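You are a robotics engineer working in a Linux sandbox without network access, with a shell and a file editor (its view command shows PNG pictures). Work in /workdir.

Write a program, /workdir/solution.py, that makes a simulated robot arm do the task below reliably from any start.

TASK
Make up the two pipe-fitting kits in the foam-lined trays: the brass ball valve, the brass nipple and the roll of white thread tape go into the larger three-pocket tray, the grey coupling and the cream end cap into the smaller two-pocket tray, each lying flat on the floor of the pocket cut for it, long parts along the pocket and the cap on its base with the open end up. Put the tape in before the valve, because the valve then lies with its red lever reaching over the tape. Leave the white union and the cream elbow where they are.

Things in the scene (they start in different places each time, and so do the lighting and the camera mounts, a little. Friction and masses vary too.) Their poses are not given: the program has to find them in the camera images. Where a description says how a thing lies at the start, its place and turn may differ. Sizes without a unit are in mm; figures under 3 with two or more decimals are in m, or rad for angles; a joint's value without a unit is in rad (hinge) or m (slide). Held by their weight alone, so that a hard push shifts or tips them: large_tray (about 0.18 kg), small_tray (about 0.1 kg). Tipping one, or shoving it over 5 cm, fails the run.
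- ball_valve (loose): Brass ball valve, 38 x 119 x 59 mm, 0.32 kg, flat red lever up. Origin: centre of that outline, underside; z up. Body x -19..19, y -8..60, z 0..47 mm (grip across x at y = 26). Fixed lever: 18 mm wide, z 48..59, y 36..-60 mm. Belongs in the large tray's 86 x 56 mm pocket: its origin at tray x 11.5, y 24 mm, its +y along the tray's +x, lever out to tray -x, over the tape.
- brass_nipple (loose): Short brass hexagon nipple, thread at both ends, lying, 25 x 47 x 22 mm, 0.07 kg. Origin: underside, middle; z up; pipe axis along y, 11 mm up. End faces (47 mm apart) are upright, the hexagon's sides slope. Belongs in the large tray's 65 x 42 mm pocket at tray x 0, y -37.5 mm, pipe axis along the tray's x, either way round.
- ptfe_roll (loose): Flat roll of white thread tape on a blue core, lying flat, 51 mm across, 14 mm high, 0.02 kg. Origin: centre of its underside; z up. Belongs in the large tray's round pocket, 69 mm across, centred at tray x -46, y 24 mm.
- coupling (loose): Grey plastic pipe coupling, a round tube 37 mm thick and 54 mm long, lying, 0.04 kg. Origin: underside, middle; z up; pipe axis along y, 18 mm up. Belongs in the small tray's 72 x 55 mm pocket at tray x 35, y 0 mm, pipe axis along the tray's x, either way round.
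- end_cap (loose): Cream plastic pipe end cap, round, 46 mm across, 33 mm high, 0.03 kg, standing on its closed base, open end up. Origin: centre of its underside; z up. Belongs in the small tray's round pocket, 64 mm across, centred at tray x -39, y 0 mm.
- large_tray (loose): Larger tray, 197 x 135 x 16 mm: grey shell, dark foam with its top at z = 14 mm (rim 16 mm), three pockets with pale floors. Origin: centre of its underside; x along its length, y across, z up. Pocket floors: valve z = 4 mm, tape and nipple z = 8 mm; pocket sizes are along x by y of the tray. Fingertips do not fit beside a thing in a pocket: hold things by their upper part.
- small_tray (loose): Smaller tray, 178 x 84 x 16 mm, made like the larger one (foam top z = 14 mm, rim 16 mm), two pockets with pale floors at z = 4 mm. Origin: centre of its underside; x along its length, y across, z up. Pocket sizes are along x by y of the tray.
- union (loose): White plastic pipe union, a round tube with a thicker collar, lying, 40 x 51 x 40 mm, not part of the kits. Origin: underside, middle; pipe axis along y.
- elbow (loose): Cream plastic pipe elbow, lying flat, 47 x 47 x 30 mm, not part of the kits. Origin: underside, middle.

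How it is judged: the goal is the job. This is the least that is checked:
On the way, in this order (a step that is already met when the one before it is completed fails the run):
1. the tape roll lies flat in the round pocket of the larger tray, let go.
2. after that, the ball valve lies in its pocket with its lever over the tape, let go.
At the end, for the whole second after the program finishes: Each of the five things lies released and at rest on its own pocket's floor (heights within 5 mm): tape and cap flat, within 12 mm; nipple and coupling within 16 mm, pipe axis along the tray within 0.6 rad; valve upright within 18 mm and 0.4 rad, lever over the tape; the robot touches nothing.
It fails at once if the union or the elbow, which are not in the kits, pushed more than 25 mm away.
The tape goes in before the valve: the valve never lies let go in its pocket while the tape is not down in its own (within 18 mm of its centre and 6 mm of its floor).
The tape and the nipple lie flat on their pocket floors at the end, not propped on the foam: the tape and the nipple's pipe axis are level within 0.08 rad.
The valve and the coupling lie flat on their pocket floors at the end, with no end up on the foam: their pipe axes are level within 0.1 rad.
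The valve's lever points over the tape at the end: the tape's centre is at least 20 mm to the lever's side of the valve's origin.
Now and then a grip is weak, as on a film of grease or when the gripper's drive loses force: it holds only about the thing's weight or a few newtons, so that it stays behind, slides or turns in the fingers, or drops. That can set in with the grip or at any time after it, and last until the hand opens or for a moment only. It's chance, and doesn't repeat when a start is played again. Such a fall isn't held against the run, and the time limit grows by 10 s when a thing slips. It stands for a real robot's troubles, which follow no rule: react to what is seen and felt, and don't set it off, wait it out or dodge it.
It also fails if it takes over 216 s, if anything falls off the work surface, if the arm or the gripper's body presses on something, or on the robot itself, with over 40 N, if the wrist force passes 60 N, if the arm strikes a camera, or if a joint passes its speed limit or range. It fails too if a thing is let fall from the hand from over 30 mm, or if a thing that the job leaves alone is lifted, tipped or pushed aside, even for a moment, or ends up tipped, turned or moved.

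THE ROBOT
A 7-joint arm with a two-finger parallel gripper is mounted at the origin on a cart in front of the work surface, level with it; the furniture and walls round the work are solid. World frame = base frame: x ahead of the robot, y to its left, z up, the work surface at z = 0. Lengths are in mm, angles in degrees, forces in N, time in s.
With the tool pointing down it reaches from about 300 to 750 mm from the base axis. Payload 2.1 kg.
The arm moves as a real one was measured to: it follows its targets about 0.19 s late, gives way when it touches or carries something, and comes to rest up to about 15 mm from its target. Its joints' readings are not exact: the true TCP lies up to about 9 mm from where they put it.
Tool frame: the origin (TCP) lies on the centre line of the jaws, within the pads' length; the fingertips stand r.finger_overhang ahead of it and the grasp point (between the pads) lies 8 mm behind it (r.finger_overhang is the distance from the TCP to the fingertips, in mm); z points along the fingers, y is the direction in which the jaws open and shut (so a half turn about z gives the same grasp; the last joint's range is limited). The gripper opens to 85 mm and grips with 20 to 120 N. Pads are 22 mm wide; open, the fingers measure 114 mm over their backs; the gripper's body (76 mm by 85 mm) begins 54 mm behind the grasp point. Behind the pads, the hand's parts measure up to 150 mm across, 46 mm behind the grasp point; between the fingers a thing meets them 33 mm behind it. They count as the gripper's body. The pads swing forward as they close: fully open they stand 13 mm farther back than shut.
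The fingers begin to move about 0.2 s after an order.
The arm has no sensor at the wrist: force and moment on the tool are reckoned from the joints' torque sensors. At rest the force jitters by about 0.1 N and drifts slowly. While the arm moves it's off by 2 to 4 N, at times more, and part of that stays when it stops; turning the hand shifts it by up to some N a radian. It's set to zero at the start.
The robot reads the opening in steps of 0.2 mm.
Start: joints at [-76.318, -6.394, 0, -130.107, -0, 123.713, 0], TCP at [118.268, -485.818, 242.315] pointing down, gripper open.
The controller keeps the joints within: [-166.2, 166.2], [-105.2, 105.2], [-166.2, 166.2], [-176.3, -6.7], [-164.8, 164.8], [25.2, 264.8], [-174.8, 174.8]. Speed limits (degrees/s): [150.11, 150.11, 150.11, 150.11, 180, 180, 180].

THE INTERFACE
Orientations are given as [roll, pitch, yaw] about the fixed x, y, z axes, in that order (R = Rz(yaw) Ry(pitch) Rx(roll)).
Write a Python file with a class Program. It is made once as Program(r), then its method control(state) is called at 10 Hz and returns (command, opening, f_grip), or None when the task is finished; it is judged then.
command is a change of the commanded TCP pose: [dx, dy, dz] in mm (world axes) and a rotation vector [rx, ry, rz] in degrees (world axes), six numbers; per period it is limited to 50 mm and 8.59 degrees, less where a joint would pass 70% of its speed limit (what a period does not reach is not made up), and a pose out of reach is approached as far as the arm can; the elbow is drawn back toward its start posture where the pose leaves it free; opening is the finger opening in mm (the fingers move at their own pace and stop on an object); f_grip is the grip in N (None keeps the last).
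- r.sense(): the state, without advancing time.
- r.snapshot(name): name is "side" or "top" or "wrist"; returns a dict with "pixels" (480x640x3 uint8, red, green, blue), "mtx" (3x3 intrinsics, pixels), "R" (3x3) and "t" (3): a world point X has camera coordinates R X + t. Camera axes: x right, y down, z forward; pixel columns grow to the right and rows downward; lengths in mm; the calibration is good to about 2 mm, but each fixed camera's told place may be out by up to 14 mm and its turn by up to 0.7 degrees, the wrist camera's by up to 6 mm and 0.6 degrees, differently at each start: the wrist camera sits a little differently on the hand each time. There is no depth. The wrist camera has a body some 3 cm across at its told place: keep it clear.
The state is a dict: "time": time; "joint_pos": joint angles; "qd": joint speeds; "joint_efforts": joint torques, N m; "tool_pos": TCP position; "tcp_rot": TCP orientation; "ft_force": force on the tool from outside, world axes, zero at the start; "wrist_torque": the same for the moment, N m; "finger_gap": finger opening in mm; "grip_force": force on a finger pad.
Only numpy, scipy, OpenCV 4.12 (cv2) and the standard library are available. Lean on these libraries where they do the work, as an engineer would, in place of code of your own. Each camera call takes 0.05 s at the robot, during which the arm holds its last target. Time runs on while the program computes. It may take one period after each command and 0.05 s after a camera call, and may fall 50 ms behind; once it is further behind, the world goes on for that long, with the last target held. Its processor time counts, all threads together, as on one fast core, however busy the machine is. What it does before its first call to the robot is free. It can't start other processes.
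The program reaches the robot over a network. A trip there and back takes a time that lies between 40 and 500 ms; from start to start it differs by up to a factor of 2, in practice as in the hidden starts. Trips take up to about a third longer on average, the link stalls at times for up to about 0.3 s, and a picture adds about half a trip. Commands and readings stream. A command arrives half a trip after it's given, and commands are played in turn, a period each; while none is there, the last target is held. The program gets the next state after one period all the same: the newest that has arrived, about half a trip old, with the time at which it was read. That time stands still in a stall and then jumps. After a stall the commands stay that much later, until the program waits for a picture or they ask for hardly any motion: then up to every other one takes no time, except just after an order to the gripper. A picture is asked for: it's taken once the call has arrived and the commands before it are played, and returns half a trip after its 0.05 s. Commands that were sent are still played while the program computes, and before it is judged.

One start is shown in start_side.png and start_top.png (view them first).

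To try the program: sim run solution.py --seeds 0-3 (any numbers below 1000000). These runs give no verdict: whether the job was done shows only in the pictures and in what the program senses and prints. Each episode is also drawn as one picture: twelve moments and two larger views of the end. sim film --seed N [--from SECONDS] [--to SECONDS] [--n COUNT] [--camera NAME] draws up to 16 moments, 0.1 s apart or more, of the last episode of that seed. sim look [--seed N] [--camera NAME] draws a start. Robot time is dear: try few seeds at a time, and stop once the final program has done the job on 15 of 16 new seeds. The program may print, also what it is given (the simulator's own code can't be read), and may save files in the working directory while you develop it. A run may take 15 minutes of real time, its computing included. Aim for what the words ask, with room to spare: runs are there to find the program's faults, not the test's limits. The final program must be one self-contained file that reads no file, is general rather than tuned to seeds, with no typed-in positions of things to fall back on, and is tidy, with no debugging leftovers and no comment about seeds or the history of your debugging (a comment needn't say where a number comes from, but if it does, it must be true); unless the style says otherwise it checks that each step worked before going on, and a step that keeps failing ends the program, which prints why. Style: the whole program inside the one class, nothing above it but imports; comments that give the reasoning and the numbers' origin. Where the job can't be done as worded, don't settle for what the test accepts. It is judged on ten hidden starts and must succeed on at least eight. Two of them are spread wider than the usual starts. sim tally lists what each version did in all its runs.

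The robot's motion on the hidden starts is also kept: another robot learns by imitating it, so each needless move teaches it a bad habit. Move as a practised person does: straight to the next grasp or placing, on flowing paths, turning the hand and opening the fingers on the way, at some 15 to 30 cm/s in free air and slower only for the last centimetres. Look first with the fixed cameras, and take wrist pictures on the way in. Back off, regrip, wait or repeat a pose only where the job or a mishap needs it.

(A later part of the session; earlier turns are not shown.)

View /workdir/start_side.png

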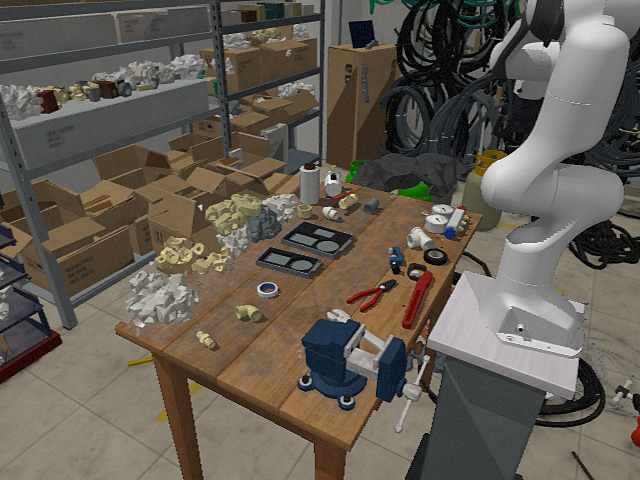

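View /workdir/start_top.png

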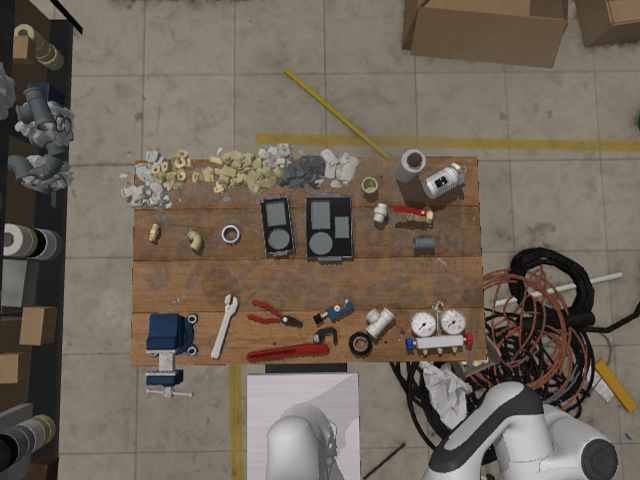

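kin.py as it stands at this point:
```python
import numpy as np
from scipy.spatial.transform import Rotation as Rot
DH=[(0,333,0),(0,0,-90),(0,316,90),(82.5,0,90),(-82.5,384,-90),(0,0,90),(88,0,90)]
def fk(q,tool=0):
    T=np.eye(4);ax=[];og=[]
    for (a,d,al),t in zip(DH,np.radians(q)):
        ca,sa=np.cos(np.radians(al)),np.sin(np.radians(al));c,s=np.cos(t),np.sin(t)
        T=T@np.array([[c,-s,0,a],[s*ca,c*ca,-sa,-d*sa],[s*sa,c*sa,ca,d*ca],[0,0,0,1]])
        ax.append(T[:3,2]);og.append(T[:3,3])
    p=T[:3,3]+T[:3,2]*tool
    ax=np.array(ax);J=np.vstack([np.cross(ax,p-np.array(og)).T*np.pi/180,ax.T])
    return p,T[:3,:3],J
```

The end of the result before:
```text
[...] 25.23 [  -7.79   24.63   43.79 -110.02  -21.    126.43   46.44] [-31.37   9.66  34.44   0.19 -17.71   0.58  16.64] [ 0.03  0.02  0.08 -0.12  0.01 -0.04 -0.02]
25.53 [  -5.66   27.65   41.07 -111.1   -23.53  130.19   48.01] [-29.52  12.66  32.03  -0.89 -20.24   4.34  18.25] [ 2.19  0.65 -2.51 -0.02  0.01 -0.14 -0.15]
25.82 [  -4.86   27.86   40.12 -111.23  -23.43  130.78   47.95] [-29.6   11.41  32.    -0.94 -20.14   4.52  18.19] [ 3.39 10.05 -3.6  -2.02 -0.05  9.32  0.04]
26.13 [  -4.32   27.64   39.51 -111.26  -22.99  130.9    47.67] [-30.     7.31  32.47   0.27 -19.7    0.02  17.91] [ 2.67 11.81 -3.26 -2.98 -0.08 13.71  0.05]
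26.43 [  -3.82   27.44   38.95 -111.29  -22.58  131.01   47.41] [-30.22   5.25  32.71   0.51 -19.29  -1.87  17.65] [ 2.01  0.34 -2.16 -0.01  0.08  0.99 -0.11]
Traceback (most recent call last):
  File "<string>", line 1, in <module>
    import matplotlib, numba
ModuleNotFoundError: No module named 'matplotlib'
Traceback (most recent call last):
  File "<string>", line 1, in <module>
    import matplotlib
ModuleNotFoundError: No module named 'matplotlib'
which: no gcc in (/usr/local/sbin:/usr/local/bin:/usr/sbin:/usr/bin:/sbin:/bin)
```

```bash
cd /workdir; cat > arm1.py <<'E'
from kin import *
import pickle
np.set_printoptions(precision=2,suppress=True,linewidth=200)
log,sh=pickle.load(open('d/probe1.pkl','rb'))
q0=np.array([-76.318, -6.394, 0, -130.107, -0, 123.713, 0])
for mode in ('all','elbow'):
 for k in (0.03,0.05,.1,.2):
  print(mode,k)
  q=log[0][0]['joint_pos'].copy()
  for i,(st,p,rv,op) in enumerate(log):
    for it in range(3):
        P,R,J=fk(q,269.4);e=np.r_[p-P,Rot.from_matrix(Rot.from_rotvec(rv).as_matrix()@R.T).as_rotvec(degrees=True)]
        Ji=np.linalg.pinv(J);q=q+Ji@e
        w=np.ones(7) if mode=='all' else np.eye(7)[2]
        if it==0:q+=k*(np.eye(7)-Ji@J)@(w*(q0-q))
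    if i>1 and log[i][0]['time']-log[i-1][0]['time']>.4: print(round(st['time'],2),q-st['joint_pos'],st['joint_pos'])
E
python3 arm1.py
```

```text
all 0.03
6.45 [-10.88   1.11  11.58   0.92  -3.02  -0.6    1.52] [ -43.91    9.55    9.75 -117.4    -1.77  126.93  -32.16]
9.43 [-18.25   0.81  18.97  -0.52  -6.71   0.56   5.52] [ -28.41   12.39    7.35 -124.53   -1.77  136.05  -19.96]
12.41 [-28.01  -1.26  28.16  -0.53   0.86  -1.36  -0.39] [  -9.42    1.3     9.28 -128.77   -0.9   130.69   -0.04]
15.93 [-33.92  -1.26  33.97  -0.53   0.74  -1.17  -0.66] [  -3.97    1.3     3.92 -128.77   -0.78  130.5   -88.69]
20.93 [-36.22  -1.26  36.51  -0.53   0.47  -1.08   5.95] [  -1.73    1.3     1.61 -128.77   -0.5   130.41   84.15]
24.93 [-31.62   6.29  34.92   1.8  -14.22  -3.13  14.41] [  23.57   14.96    9.38 -110.21   -3.29  125.85   29.81]
all 0.05
6.45 [-11.22   1.14  11.93   0.92  -3.11  -0.61   1.58] [ -43.91    9.55    9.75 -117.4    -1.77  126.93  -32.16]
9.43 [-18.59   0.85  19.32  -0.51  -6.84   0.55   5.62] [ -28.41   12.39    7.35 -124.53   -1.77  136.05  -19.96]
12.41 [-28.37  -1.26  28.52  -0.53   0.86  -1.36  -0.39] [  -9.42    1.3     9.28 -128.77   -0.9   130.69   -0.04]
15.93 [-34.14  -1.26  34.19  -0.53   0.74  -1.17  -0.66] [  -3.97    1.3     3.92 -128.77   -0.78  130.5   -88.69]
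20.93 [-36.29  -1.26  36.58  -0.53   0.47  -1.08   5.95] [  -1.73    1.3     1.61 -128.77   -0.5   130.41   84.15]
24.93 [-29.39   5.53  32.36   1.73 -12.85  -2.85  13.52] [  23.57   14.96    9.38 -110.21   -3.29  125.85   29.81]
all 0.1
6.45 [-11.64   1.17  12.38   0.92  -3.22  -0.62   1.66] [ -43.91    9.55    9.75 -117.4    -1.77  126.93  -32.16]
9.43 [-18.85   0.88  19.58  -0.51  -6.94   0.54   5.68] [ -28.41   12.39    7.35 -124.53   -1.77  136.05  -19.96]
12.41 [-28.62  -1.26  28.77  -0.53   0.86  -1.36  -0.39] [  -9.42    1.3     9.28 -128.77   -0.9   130.69   -0.04]
15.93 [-34.22  -1.26  34.27  -0.53   0.74  -1.17  -0.66] [  -3.97    1.3     3.92 -128.77   -0.78  130.5   -88.69]
20.93 [-36.3   -1.26  36.59  -0.53   0.47  -1.08   5.95] [  -1.73    1.3     1.61 -128.77   -0.5   130.41   84.15]
24.93 [-27.15   4.86  29.82   1.67 -11.56  -2.6   12.69] [  23.57   14.96    9.38 -110.21   -3.29  125.85   29.81]
all 0.2
6.45 [-11.84   1.18  12.58   0.92  -3.27  -0.62   1.69] [ -43.91    9.55    9.75 -117.4    -1.77  126.93  -32.16]
9.43 [-18.92   0.89  19.65  -0.51  -6.96   0.54   5.7 ] [ -28.41   12.39    7.35 -124.53   -1.77  136.05  -19.96]
12.41 [-28.71  -1.26  28.86  -0.53   0.86  -1.36  -0.39] [  -9.42    1.3     9.28 -128.77   -0.9   130.69   -0.04]
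15.93 [-34.22  -1.26  34.27  -0.53   0.74  -1.17  -0.66] [  -3.97    1.3     3.92 -128.77   -0.78  130.5   -88.69]
20.93 [-36.3   -1.26  36.59  -0.53   0.47  -1.08   5.95] [  -1.73    1.3     1.61 -128.77   -0.5   130.41   84.15]
24.93 [-26.49   4.67  29.08   1.65 -11.19  -2.53  12.45] [  23.57   14.96    9.38 -110.21   -3.29  125.85   29.81]
elbow 0.03
6.45 [-3.79  0.7   4.2   0.89 -1.28 -0.52  0.32] [ -43.91    9.55    9.75 -117.4    -1.77  126.93  -32.16]
9.43 [-5.87 -0.2   6.42 -0.6  -2.45  0.86  2.55] [ -28.41   12.39    7.35 -124.53   -1.77  136.05  -19.96]
12.41 [-7.84 -1.27  7.98 -0.53  0.88 -1.36 -0.4 ] [  -9.42    1.3     9.28 -128.77   -0.9   130.69   -0.04]
15.93 [-7.35 -1.27  7.4  -0.53  0.77 -1.17 -0.68] [  -3.97    1.3     3.92 -128.77   -0.78  130.5   -88.69]
20.93 [-4.06 -1.27  4.35 -0.53  0.5  -1.08  5.93] [  -1.73    1.3     1.61 -128.77   -0.5   130.41   84.15]
24.93 [-6.24  1.34  6.84  1.36 -2.16 -1.43  6.52] [  23.57   14.96    9.38 -110.21   -3.29  125.85   29.81]
elbow 0.05
6.45 [-0.79  0.58  1.08  0.89 -0.58 -0.5  -0.16] [ -43.91    9.55    9.75 -117.4    -1.77  126.93  -32.16]
9.43 [-1.63 -0.39  2.13 -0.62 -1.11  0.91  1.62] [ -28.41   12.39    7.35 -124.53   -1.77  136.05  -19.96]
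12.41 [-2.06 -1.27  2.21 -0.53  0.89 -1.36 -0.41] [  -9.42    1.3     9.28 -128.77   -0.9   130.69   -0.04]
15.93 [-1.7  -1.27  1.75 -0.53  0.77 -1.17 -0.68] [  -3.97    1.3     3.92 -128.77   -0.78  130.5   -88.69]
20.93 [-0.07 -1.27  0.35 -0.53  0.5  -1.08  5.93] [  -1.73    1.3     1.61 -128.77   -0.5   130.41   84.15]
24.93 [-1.32  1.01  1.54  1.33 -0.33 -1.33  5.31] [  23.57   14.96    9.38 -110.21   -3.29  125.85   29.81]
elbow 0.1
6.45 [ 4.08  0.45 -3.97  0.88  0.53 -0.47 -0.93] [ -43.91    9.55    9.75 -117.4    -1.77  126.93  -32.16]
9.43 [ 3.68 -0.52 -3.24 -0.63  0.53  0.95  0.47] [ -28.41   12.39    7.35 -124.53   -1.77  136.05  -19.96]
12.41 [ 4.3  -1.27 -4.15 -0.53  0.89 -1.36 -0.41] [  -9.42    1.3     9.28 -128.77   -0.9   130.69   -0.04]
15.93 [ 2.74 -1.27 -2.69 -0.53  0.78 -1.17 -0.68] [  -3.97    1.3     3.92 -128.77   -0.78  130.5   -88.69]
20.93 [ 1.7  -1.27 -1.41 -0.53  0.5  -1.08  5.93] [  -1.73    1.3     1.61 -128.77   -0.5   130.41   84.15]
24.93 [ 3.5   0.81 -3.64  1.32  1.4  -1.27  4.16] [  23.57   14.96    9.38 -110.21   -3.29  125.85   29.81]
elbow 0.2
6.45 [ 8.    0.41 -8.05  0.88  1.41 -0.46 -1.53] [ -43.91    9.55    9.75 -117.4    -1.77  126.93  -32.16]
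9.43 [ 6.57 -0.55 -6.18 -0.63  1.42  0.95 -0.14] [ -28.41   12.39    7.35 -124.53   -1.77  136.05  -19.96]
12.41 [ 7.79 -1.27 -7.65 -0.53  0.89 -1.36 -0.41] [  -9.42    1.3     9.28 -128.77   -0.9   130.69   -0.04]
15.93 [ 3.88 -1.27 -3.83 -0.53  0.78 -1.17 -0.68] [  -3.97    1.3     3.92 -128.77   -0.78  130.5   -88.69]
20.93 [ 1.83 -1.27 -1.54 -0.53  0.5  -1.08  5.93] [  -1.73    1.3     1.61 -128.77   -0.5   130.41   84.15]
24.93 [ 7.14  0.75 -7.55  1.31  2.69 -1.25  3.3 ] [  23.57   14.96    9.38 -110.21   -3.29  125.85   29.81]
```

```bash
cd /workdir; python3 -c "
import pickle,cv2,numpy as np
W=[[s[1]['pixels'][...,::-1] for s in pickle.load(open(f'd/probe{k}.pkl','rb'))[1] if s[0]=='wrist'] for k in (0,1)]
def c(k,i,u,v,h=80): return cv2.resize(cv2.getRectSubPix(np.ascontiguousarray(W[k][i]),(2*h+1,2*h+1),(u,v)),(480,480),interpolation=cv2.INTER_CUBIC)
g=lambda x:(255*(x/255.)**.6).astype('u1')
t=[c(1,7,345,180,140),c(0,7,540,300,170),c(0,6,480,260,120),c(0,7,420,150),c(0,2,190,252),c(0,7,245,280),c(1,7,445,380),c(0,1,290,200),g(c(1,7,560,390,80)),g(c(1,7,160,390)),g(c(1,5,360,370)),g(c(0,4,430,370)),c(1,3,400,190),c(1,2,380,280),c(0,3,220,70),c(0,2,40,160)]
cv2.imwrite('m.png',np.vstack([np.hstack(t[i:i+4]) for i in range(0,16,4)]))
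"
```

View /workdir/m.png

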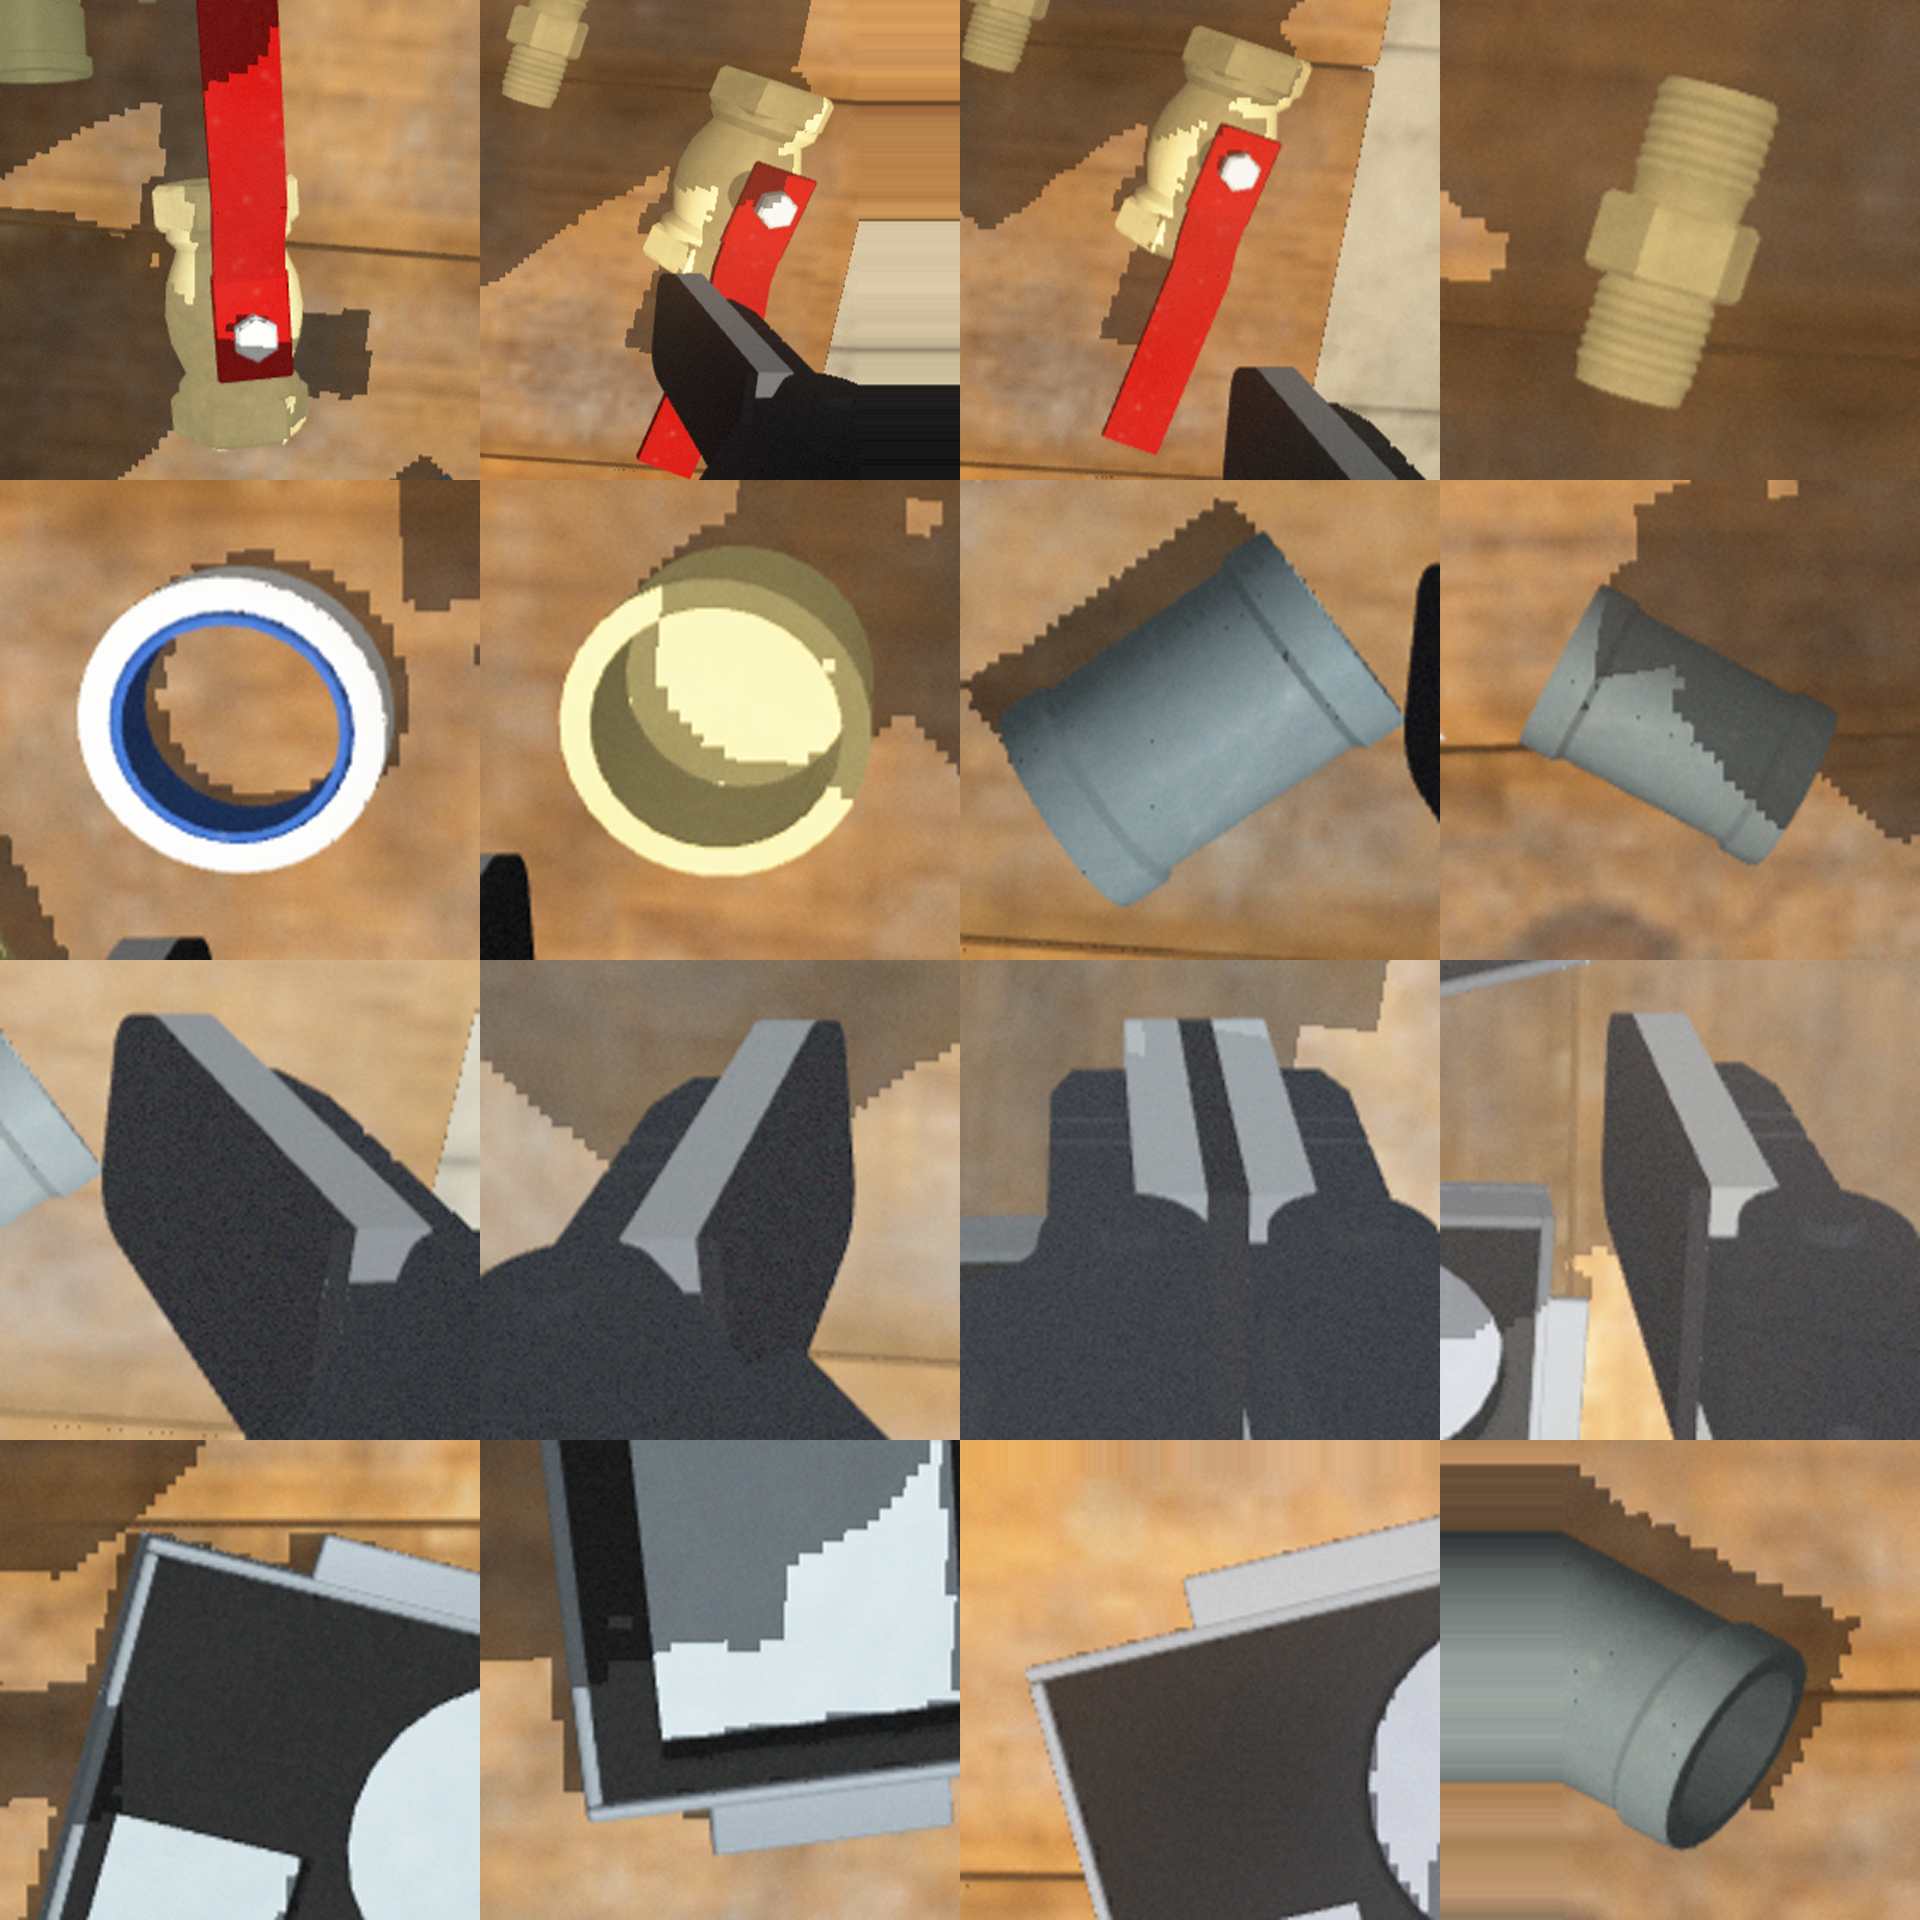

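```bash
cd /workdir; cat > col.py <<'E'
import pickle,cv2,numpy as np
T=pickle.load(open('tops.pkl','rb'))
def rect(im,z=15):
    G=np.array([[0,-2,850],[-2,0,560],[0,0,1.]]);P=im['mtx']@np.c_[im['R'][:,:2],im['R'][:,2]*z+im['t']]
    return cv2.warpPerspective(im['pixels'],P@G,(560,270),flags=cv2.WARP_INVERSE_MAP|cv2.INTER_CUBIC)
def ab(p):
    L=np.log(p.astype('f4')+8);return np.dstack([L[...,0]-L[...,1],L[...,1]-L[...,2],L.mean(-1)])
rows=[]
for s in range(0,60,2):
    f=ab(rect(T[s]));w=np.median(f[120:230,50:520].reshape(-1,3),0)
    g=lambda y,x:(np.median(f[y-5:y+5,x-5:x+5].reshape(-1,3),0)-w).round(2)
    print(s,w.round(2),'cream',g(50,205),'brass',g(55,146),'grey',g(55,285),'white',g(55,345),'stain',g(215,415),g(158,458))
for s in (10,11,23,25,20,26,7,16):
    r=rect(T[s]);f=ab(r);f-=np.median(f[120:230,50:520].reshape(-1,3),0)
    rows.append(np.hstack([r[...,::-1],np.dstack([(-f[...,0]*500+50).clip(0,255)]*3),np.dstack([(f[...,1]*300+150).clip(0,255)]*3)]))
cv2.imwrite('m.png',np.vstack(rows).astype('u1'))
for k in (0,1):
  for s in pickle.load(open(f'd/probe{k}.pkl','rb'))[1]:
    if s[0]=='wrist':
        f=ab(s[1]['pixels']).reshape(-1,3);m=(f[:,0]>.15)&(f[:,0]<.6);print(np.percentile(f[m],[10,50,90],axis=0).T.round(2).tolist())
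E
python3 col.py
```

View /workdir/m.png

```text
0 [0.2  0.23 4.66] cream [-0.14  0.04  0.24] brass [-0.1   0.04  0.6 ] grey [-0.26 -0.23 -0.02] white [-0.18 -0.17  0.55] stain [0.   0.   0.06] [-0.04 -0.08 -0.17]
2 [0.21 0.23 4.67] cream [-0.14  0.04  0.25] brass [-0.09  0.04  0.55] grey [-0.26 -0.23 -0.04] white [-0.18 -0.17  0.56] stain [0.   0.   0.04] [-0.03 -0.08 -0.19]
4 [0.21 0.23 4.78] cream [-0.15  0.03  0.12] brass [-0.11  0.02  0.41] grey [-0.28 -0.25 -0.14] white [-0.2  -0.2   0.44] stain [-0.2  -0.2   0.55] [-0.04 -0.08 -0.17]
6 [0.21 0.21 4.63] cream [-0.14  0.04  0.14] brass [-0.09  0.04  0.4 ] grey [-0.23 -0.21 -0.12] white [-0.17 -0.16  0.43] stain [0.   0.01 0.07] [-0.03 -0.07 -0.15]
8 [0.24 0.25 4.76] cream [-0.16  0.04  0.14] brass [-0.15 -0.03  0.45] grey [-0.31 -0.28 -0.13] white [-0.24 -0.23  0.47] stain [0.01 0.   0.07] [-0.05 -0.09 -0.09]
10 [0.21 0.21 4.72] cream [-0.13  0.05  0.26] brass [-0.14  0.04  0.64] grey [-0.24 -0.21 -0.03] white [-0.17 -0.16  0.53] stain [0.01 0.   0.08] [-0.04 -0.08 -0.17]
12 [0.2  0.22 4.69] cream [-0.14  0.04  0.15] brass [-0.09  0.04  0.53] grey [-0.26 -0.24 -0.12] white [-0.18 -0.17  0.53] stain [0.   0.   0.08] [-0.04 -0.08 -0.17]
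14 [0.22 0.22 4.73] cream [-0.14  0.04  0.28] brass [-0.15  0.01  0.66] grey [-0.26 -0.23 -0.08] white [-0.18 -0.17  0.51] stain [0.   0.   0.07] [-0.04 -0.08 -0.14]
16 [0.21 0.24 4.73] cream [-0.15  0.03  0.11] brass [-0.11  0.02  0.46] grey [-0.27 -0.25 -0.12] white [-0.19 -0.19  0.49] stain [-0.02 -0.01  0.07] [-0.16  0.04  0.46]
18 [0.21 0.23 4.62] cream [-0.14  0.04  0.24] brass [-0.12  0.04  0.7 ] grey [-0.26 -0.23 -0.09] white [-0.18 -0.16  0.52] stain [ 0.   -0.    0.06] [-0.05 -0.08 -0.17]
20 [0.2  0.21 4.58] cream [-0.13  0.05  0.36] brass [-0.09  0.05  0.67] grey [-0.25 -0.21 -0.04] white [-0.17 -0.15  0.49] stain [-0.1  -0.14 -0.52] [-0.04 -0.07 -0.3 ]
22 [0.23 0.23 4.77] cream [-0.15  0.03  0.15] brass [-0.12  0.01  0.44] grey [-0.28 -0.25 -0.12] white [-0.2  -0.2   0.47] stain [ 0.01 -0.    0.07] [-0.06 -0.04 -0.3 ]
24 [0.22 0.22 4.71] cream [-0.14  0.04  0.03] brass [-0.1   0.04  0.33] grey [-0.26 -0.24 -0.22] white [-0.18 -0.18  0.36] stain [ 0.   -0.    0.07] [-0.09 -0.07 -0.1 ]
26 [0.2  0.21 4.67] cream [-0.14  0.04  0.26] brass [-0.08  0.04  0.55] grey [-0.24 -0.22 -0.08] white [-0.18 -0.17  0.5 ] stain [-0.02  0.    0.07] [-0.04 -0.08 -0.14]
28 [0.2  0.21 4.69] cream [-0.14  0.04  0.15] brass [-0.07  0.06  0.53] grey [-0.26 -0.24 -0.09] white [-0.18 -0.16  0.55] stain [-0.04  0.03  0.1 ] [-0.04 -0.09 -0.16]
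30 [0.21 0.21 4.6 ] cream [-0.14  0.03  0.18] brass [-0.1   0.04  0.59] grey [-0.25 -0.22 -0.08] white [-0.18 -0.17  0.54] stain [ 0.  -0.   0.1] [-0.02 -0.09 -0.18]
32 [0.2  0.22 4.68] cream [-0.14  0.04  0.1 ] brass [-0.09  0.04  0.36] grey [-0.26 -0.24 -0.19] white [-0.17 -0.17  0.39] stain [-0.01 -0.01  0.07] [-0.06 -0.12 -0.1 ]
34 [0.22 0.23 4.69] cream [-0.14  0.03  0.14] brass [-0.12  0.01  0.48] grey [-0.24 -0.2  -0.06] white [-0.19 -0.17  0.48] stain [0.01 0.01 0.08] [-0.03 -0.06 -0.14]
36 [0.22 0.24 4.69] cream [-0.15  0.03  0.14] brass [-0.12  0.    0.45] grey [-0.27 -0.24 -0.11] white [-0.21 -0.2   0.47] stain [ 0.   -0.    0.07] [-0.18 -0.23 -0.03]
38 [0.21 0.22 4.62] cream [-0.14  0.03  0.16] brass [-0.1   0.03  0.45] grey [-0.25 -0.22 -0.16] white [-0.18 -0.18  0.47] stain [ 0.   -0.01  0.06] [-0.04 -0.08 -0.16]
40 [0.21 0.23 4.67] cream [-0.15  0.03  0.21] brass [-0.1   0.03  0.56] grey [-0.25 -0.23 -0.11] white [-0.18 -0.18  0.51] stain [-0.01 -0.01  0.06] [-0.01 -0.1  -0.17]
42 [0.19 0.2  4.66] cream [-0.13  0.04  0.16] brass [-0.09  0.04  0.46] grey [-0.23 -0.2  -0.11] white [-0.16 -0.16  0.49] stain [0.01 0.   0.07] [-0.03 -0.07 -0.15]
44 [0.22 0.23 4.6 ] cream [-0.14  0.04  0.17] brass [-0.1   0.04  0.56] grey [-0.26 -0.23 -0.05] white [-0.18 -0.17  0.6 ] stain [-0.13  0.03  0.05] [-0.04 -0.08 -0.23]
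46 [0.22 0.23 4.66] cream [-0.14  0.04  0.16] brass [-0.1   0.02  0.48] grey [-0.27 -0.24 -0.1 ] white [-0.19 -0.18  0.49] stain [0.   0.01 0.08] [-0.03 -0.08 -0.15]
48 [0.24 0.25 4.66] cream [-0.15  0.04  0.12] brass [-0.11  0.04  0.54] grey [-0.27 -0.23 -0.09] white [-0.19 -0.17  0.55] stain [-0.   -0.01  0.07] [-0.04 -0.08 -0.17]
50 [0.23 0.22 4.65] cream [-0.14  0.04  0.24] brass [-0.1   0.04  0.55] grey [-0.26 -0.23 -0.03] white [-0.18 -0.17  0.54] stain [-0.   -0.    0.05] [-0.04 -0.09 -0.18]
52 [0.22 0.23 4.69] cream [-0.14  0.04  0.34] brass [-0.11  0.04  0.6 ] grey [-0.26 -0.24  0.03] white [-0.18 -0.17  0.59] stain [ 0.   -0.01  0.05] [-0.04 -0.09 -0.15]
54 [0.21 0.21 4.69] cream [-0.14  0.04  0.15] brass [-0.09  0.04  0.45] grey [-0.22 -0.21 -0.05] white [-0.17 -0.17  0.48] stain [-0.   -0.    0.07] [-0.03 -0.07 -0.14]
56 [0.2  0.22 4.68] cream [-0.14  0.04  0.21] brass [-0.1   0.04  0.57] grey [-0.26 -0.23 -0.04] white [-0.18 -0.17  0.6 ] stain [0.   0.   0.09] [-0.03 -0.08 -0.15]
58 [0.2  0.22 4.56] cream [-0.14  0.04  0.26] brass [-0.09  0.04  0.59] grey [-0.23 -0.2  -0.  ] white [-0.17 -0.16  0.5 ] stain [0.   0.   0.08] [-0.03 -0.06 -0.12]
[[0.19, 0.32, 0.48], [0.05, 0.39, 0.55], [3.35, 4.7, 4.86]]
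[[0.22, 0.28, 0.33], [0.27, 0.37, 0.51], [4.33, 4.87, 4.98]]
[[0.22, 0.28, 0.33], [0.27, 0.38, 0.51], [4.36, 4.94, 5.05]]
[[0.2, 0.26, 0.32], [0.27, 0.38, 0.51], [4.58, 5.12, 5.21]]
[[0.19, 0.24, 0.31], [0.28, 0.36, 0.5], [4.64, 5.16, 5.24]]
[[0.2, 0.25, 0.32], [0.27, 0.37, 0.51], [4.56, 5.12, 5.22]]
[[0.23, 0.29, 0.34], [0.28, 0.4, 0.53], [4.39, 4.87, 4.99]]
[[0.22, 0.29, 0.34], [0.28, 0.4, 0.53], [4.4, 4.87, 5.01]]
[[0.21, 0.3, 0.56], [0.2, 0.38, 0.54], [3.88, 4.44, 4.8]]
[[0.18, 0.22, 0.28], [0.22, 0.31, 0.43], [4.31, 4.88, 5.01]]
[[0.17, 0.22, 0.27], [0.22, 0.3, 0.44], [4.43, 5.0, 5.13]]
[[0.18, 0.23, 0.28], [0.23, 0.32, 0.47], [4.4, 4.98, 5.11]]
[[0.18, 0.22, 0.28], [0.23, 0.32, 0.45], [4.38, 4.97, 5.13]]
[[0.18, 0.23, 0.29], [0.24, 0.32, 0.46], [4.4, 5.0, 5.11]]
[[0.18, 0.25, 0.3], [0.23, 0.35, 0.48], [4.12, 4.82, 4.95]]
[[0.18, 0.24, 0.3], [0.24, 0.35, 0.48], [4.2, 4.85, 5.01]]
```

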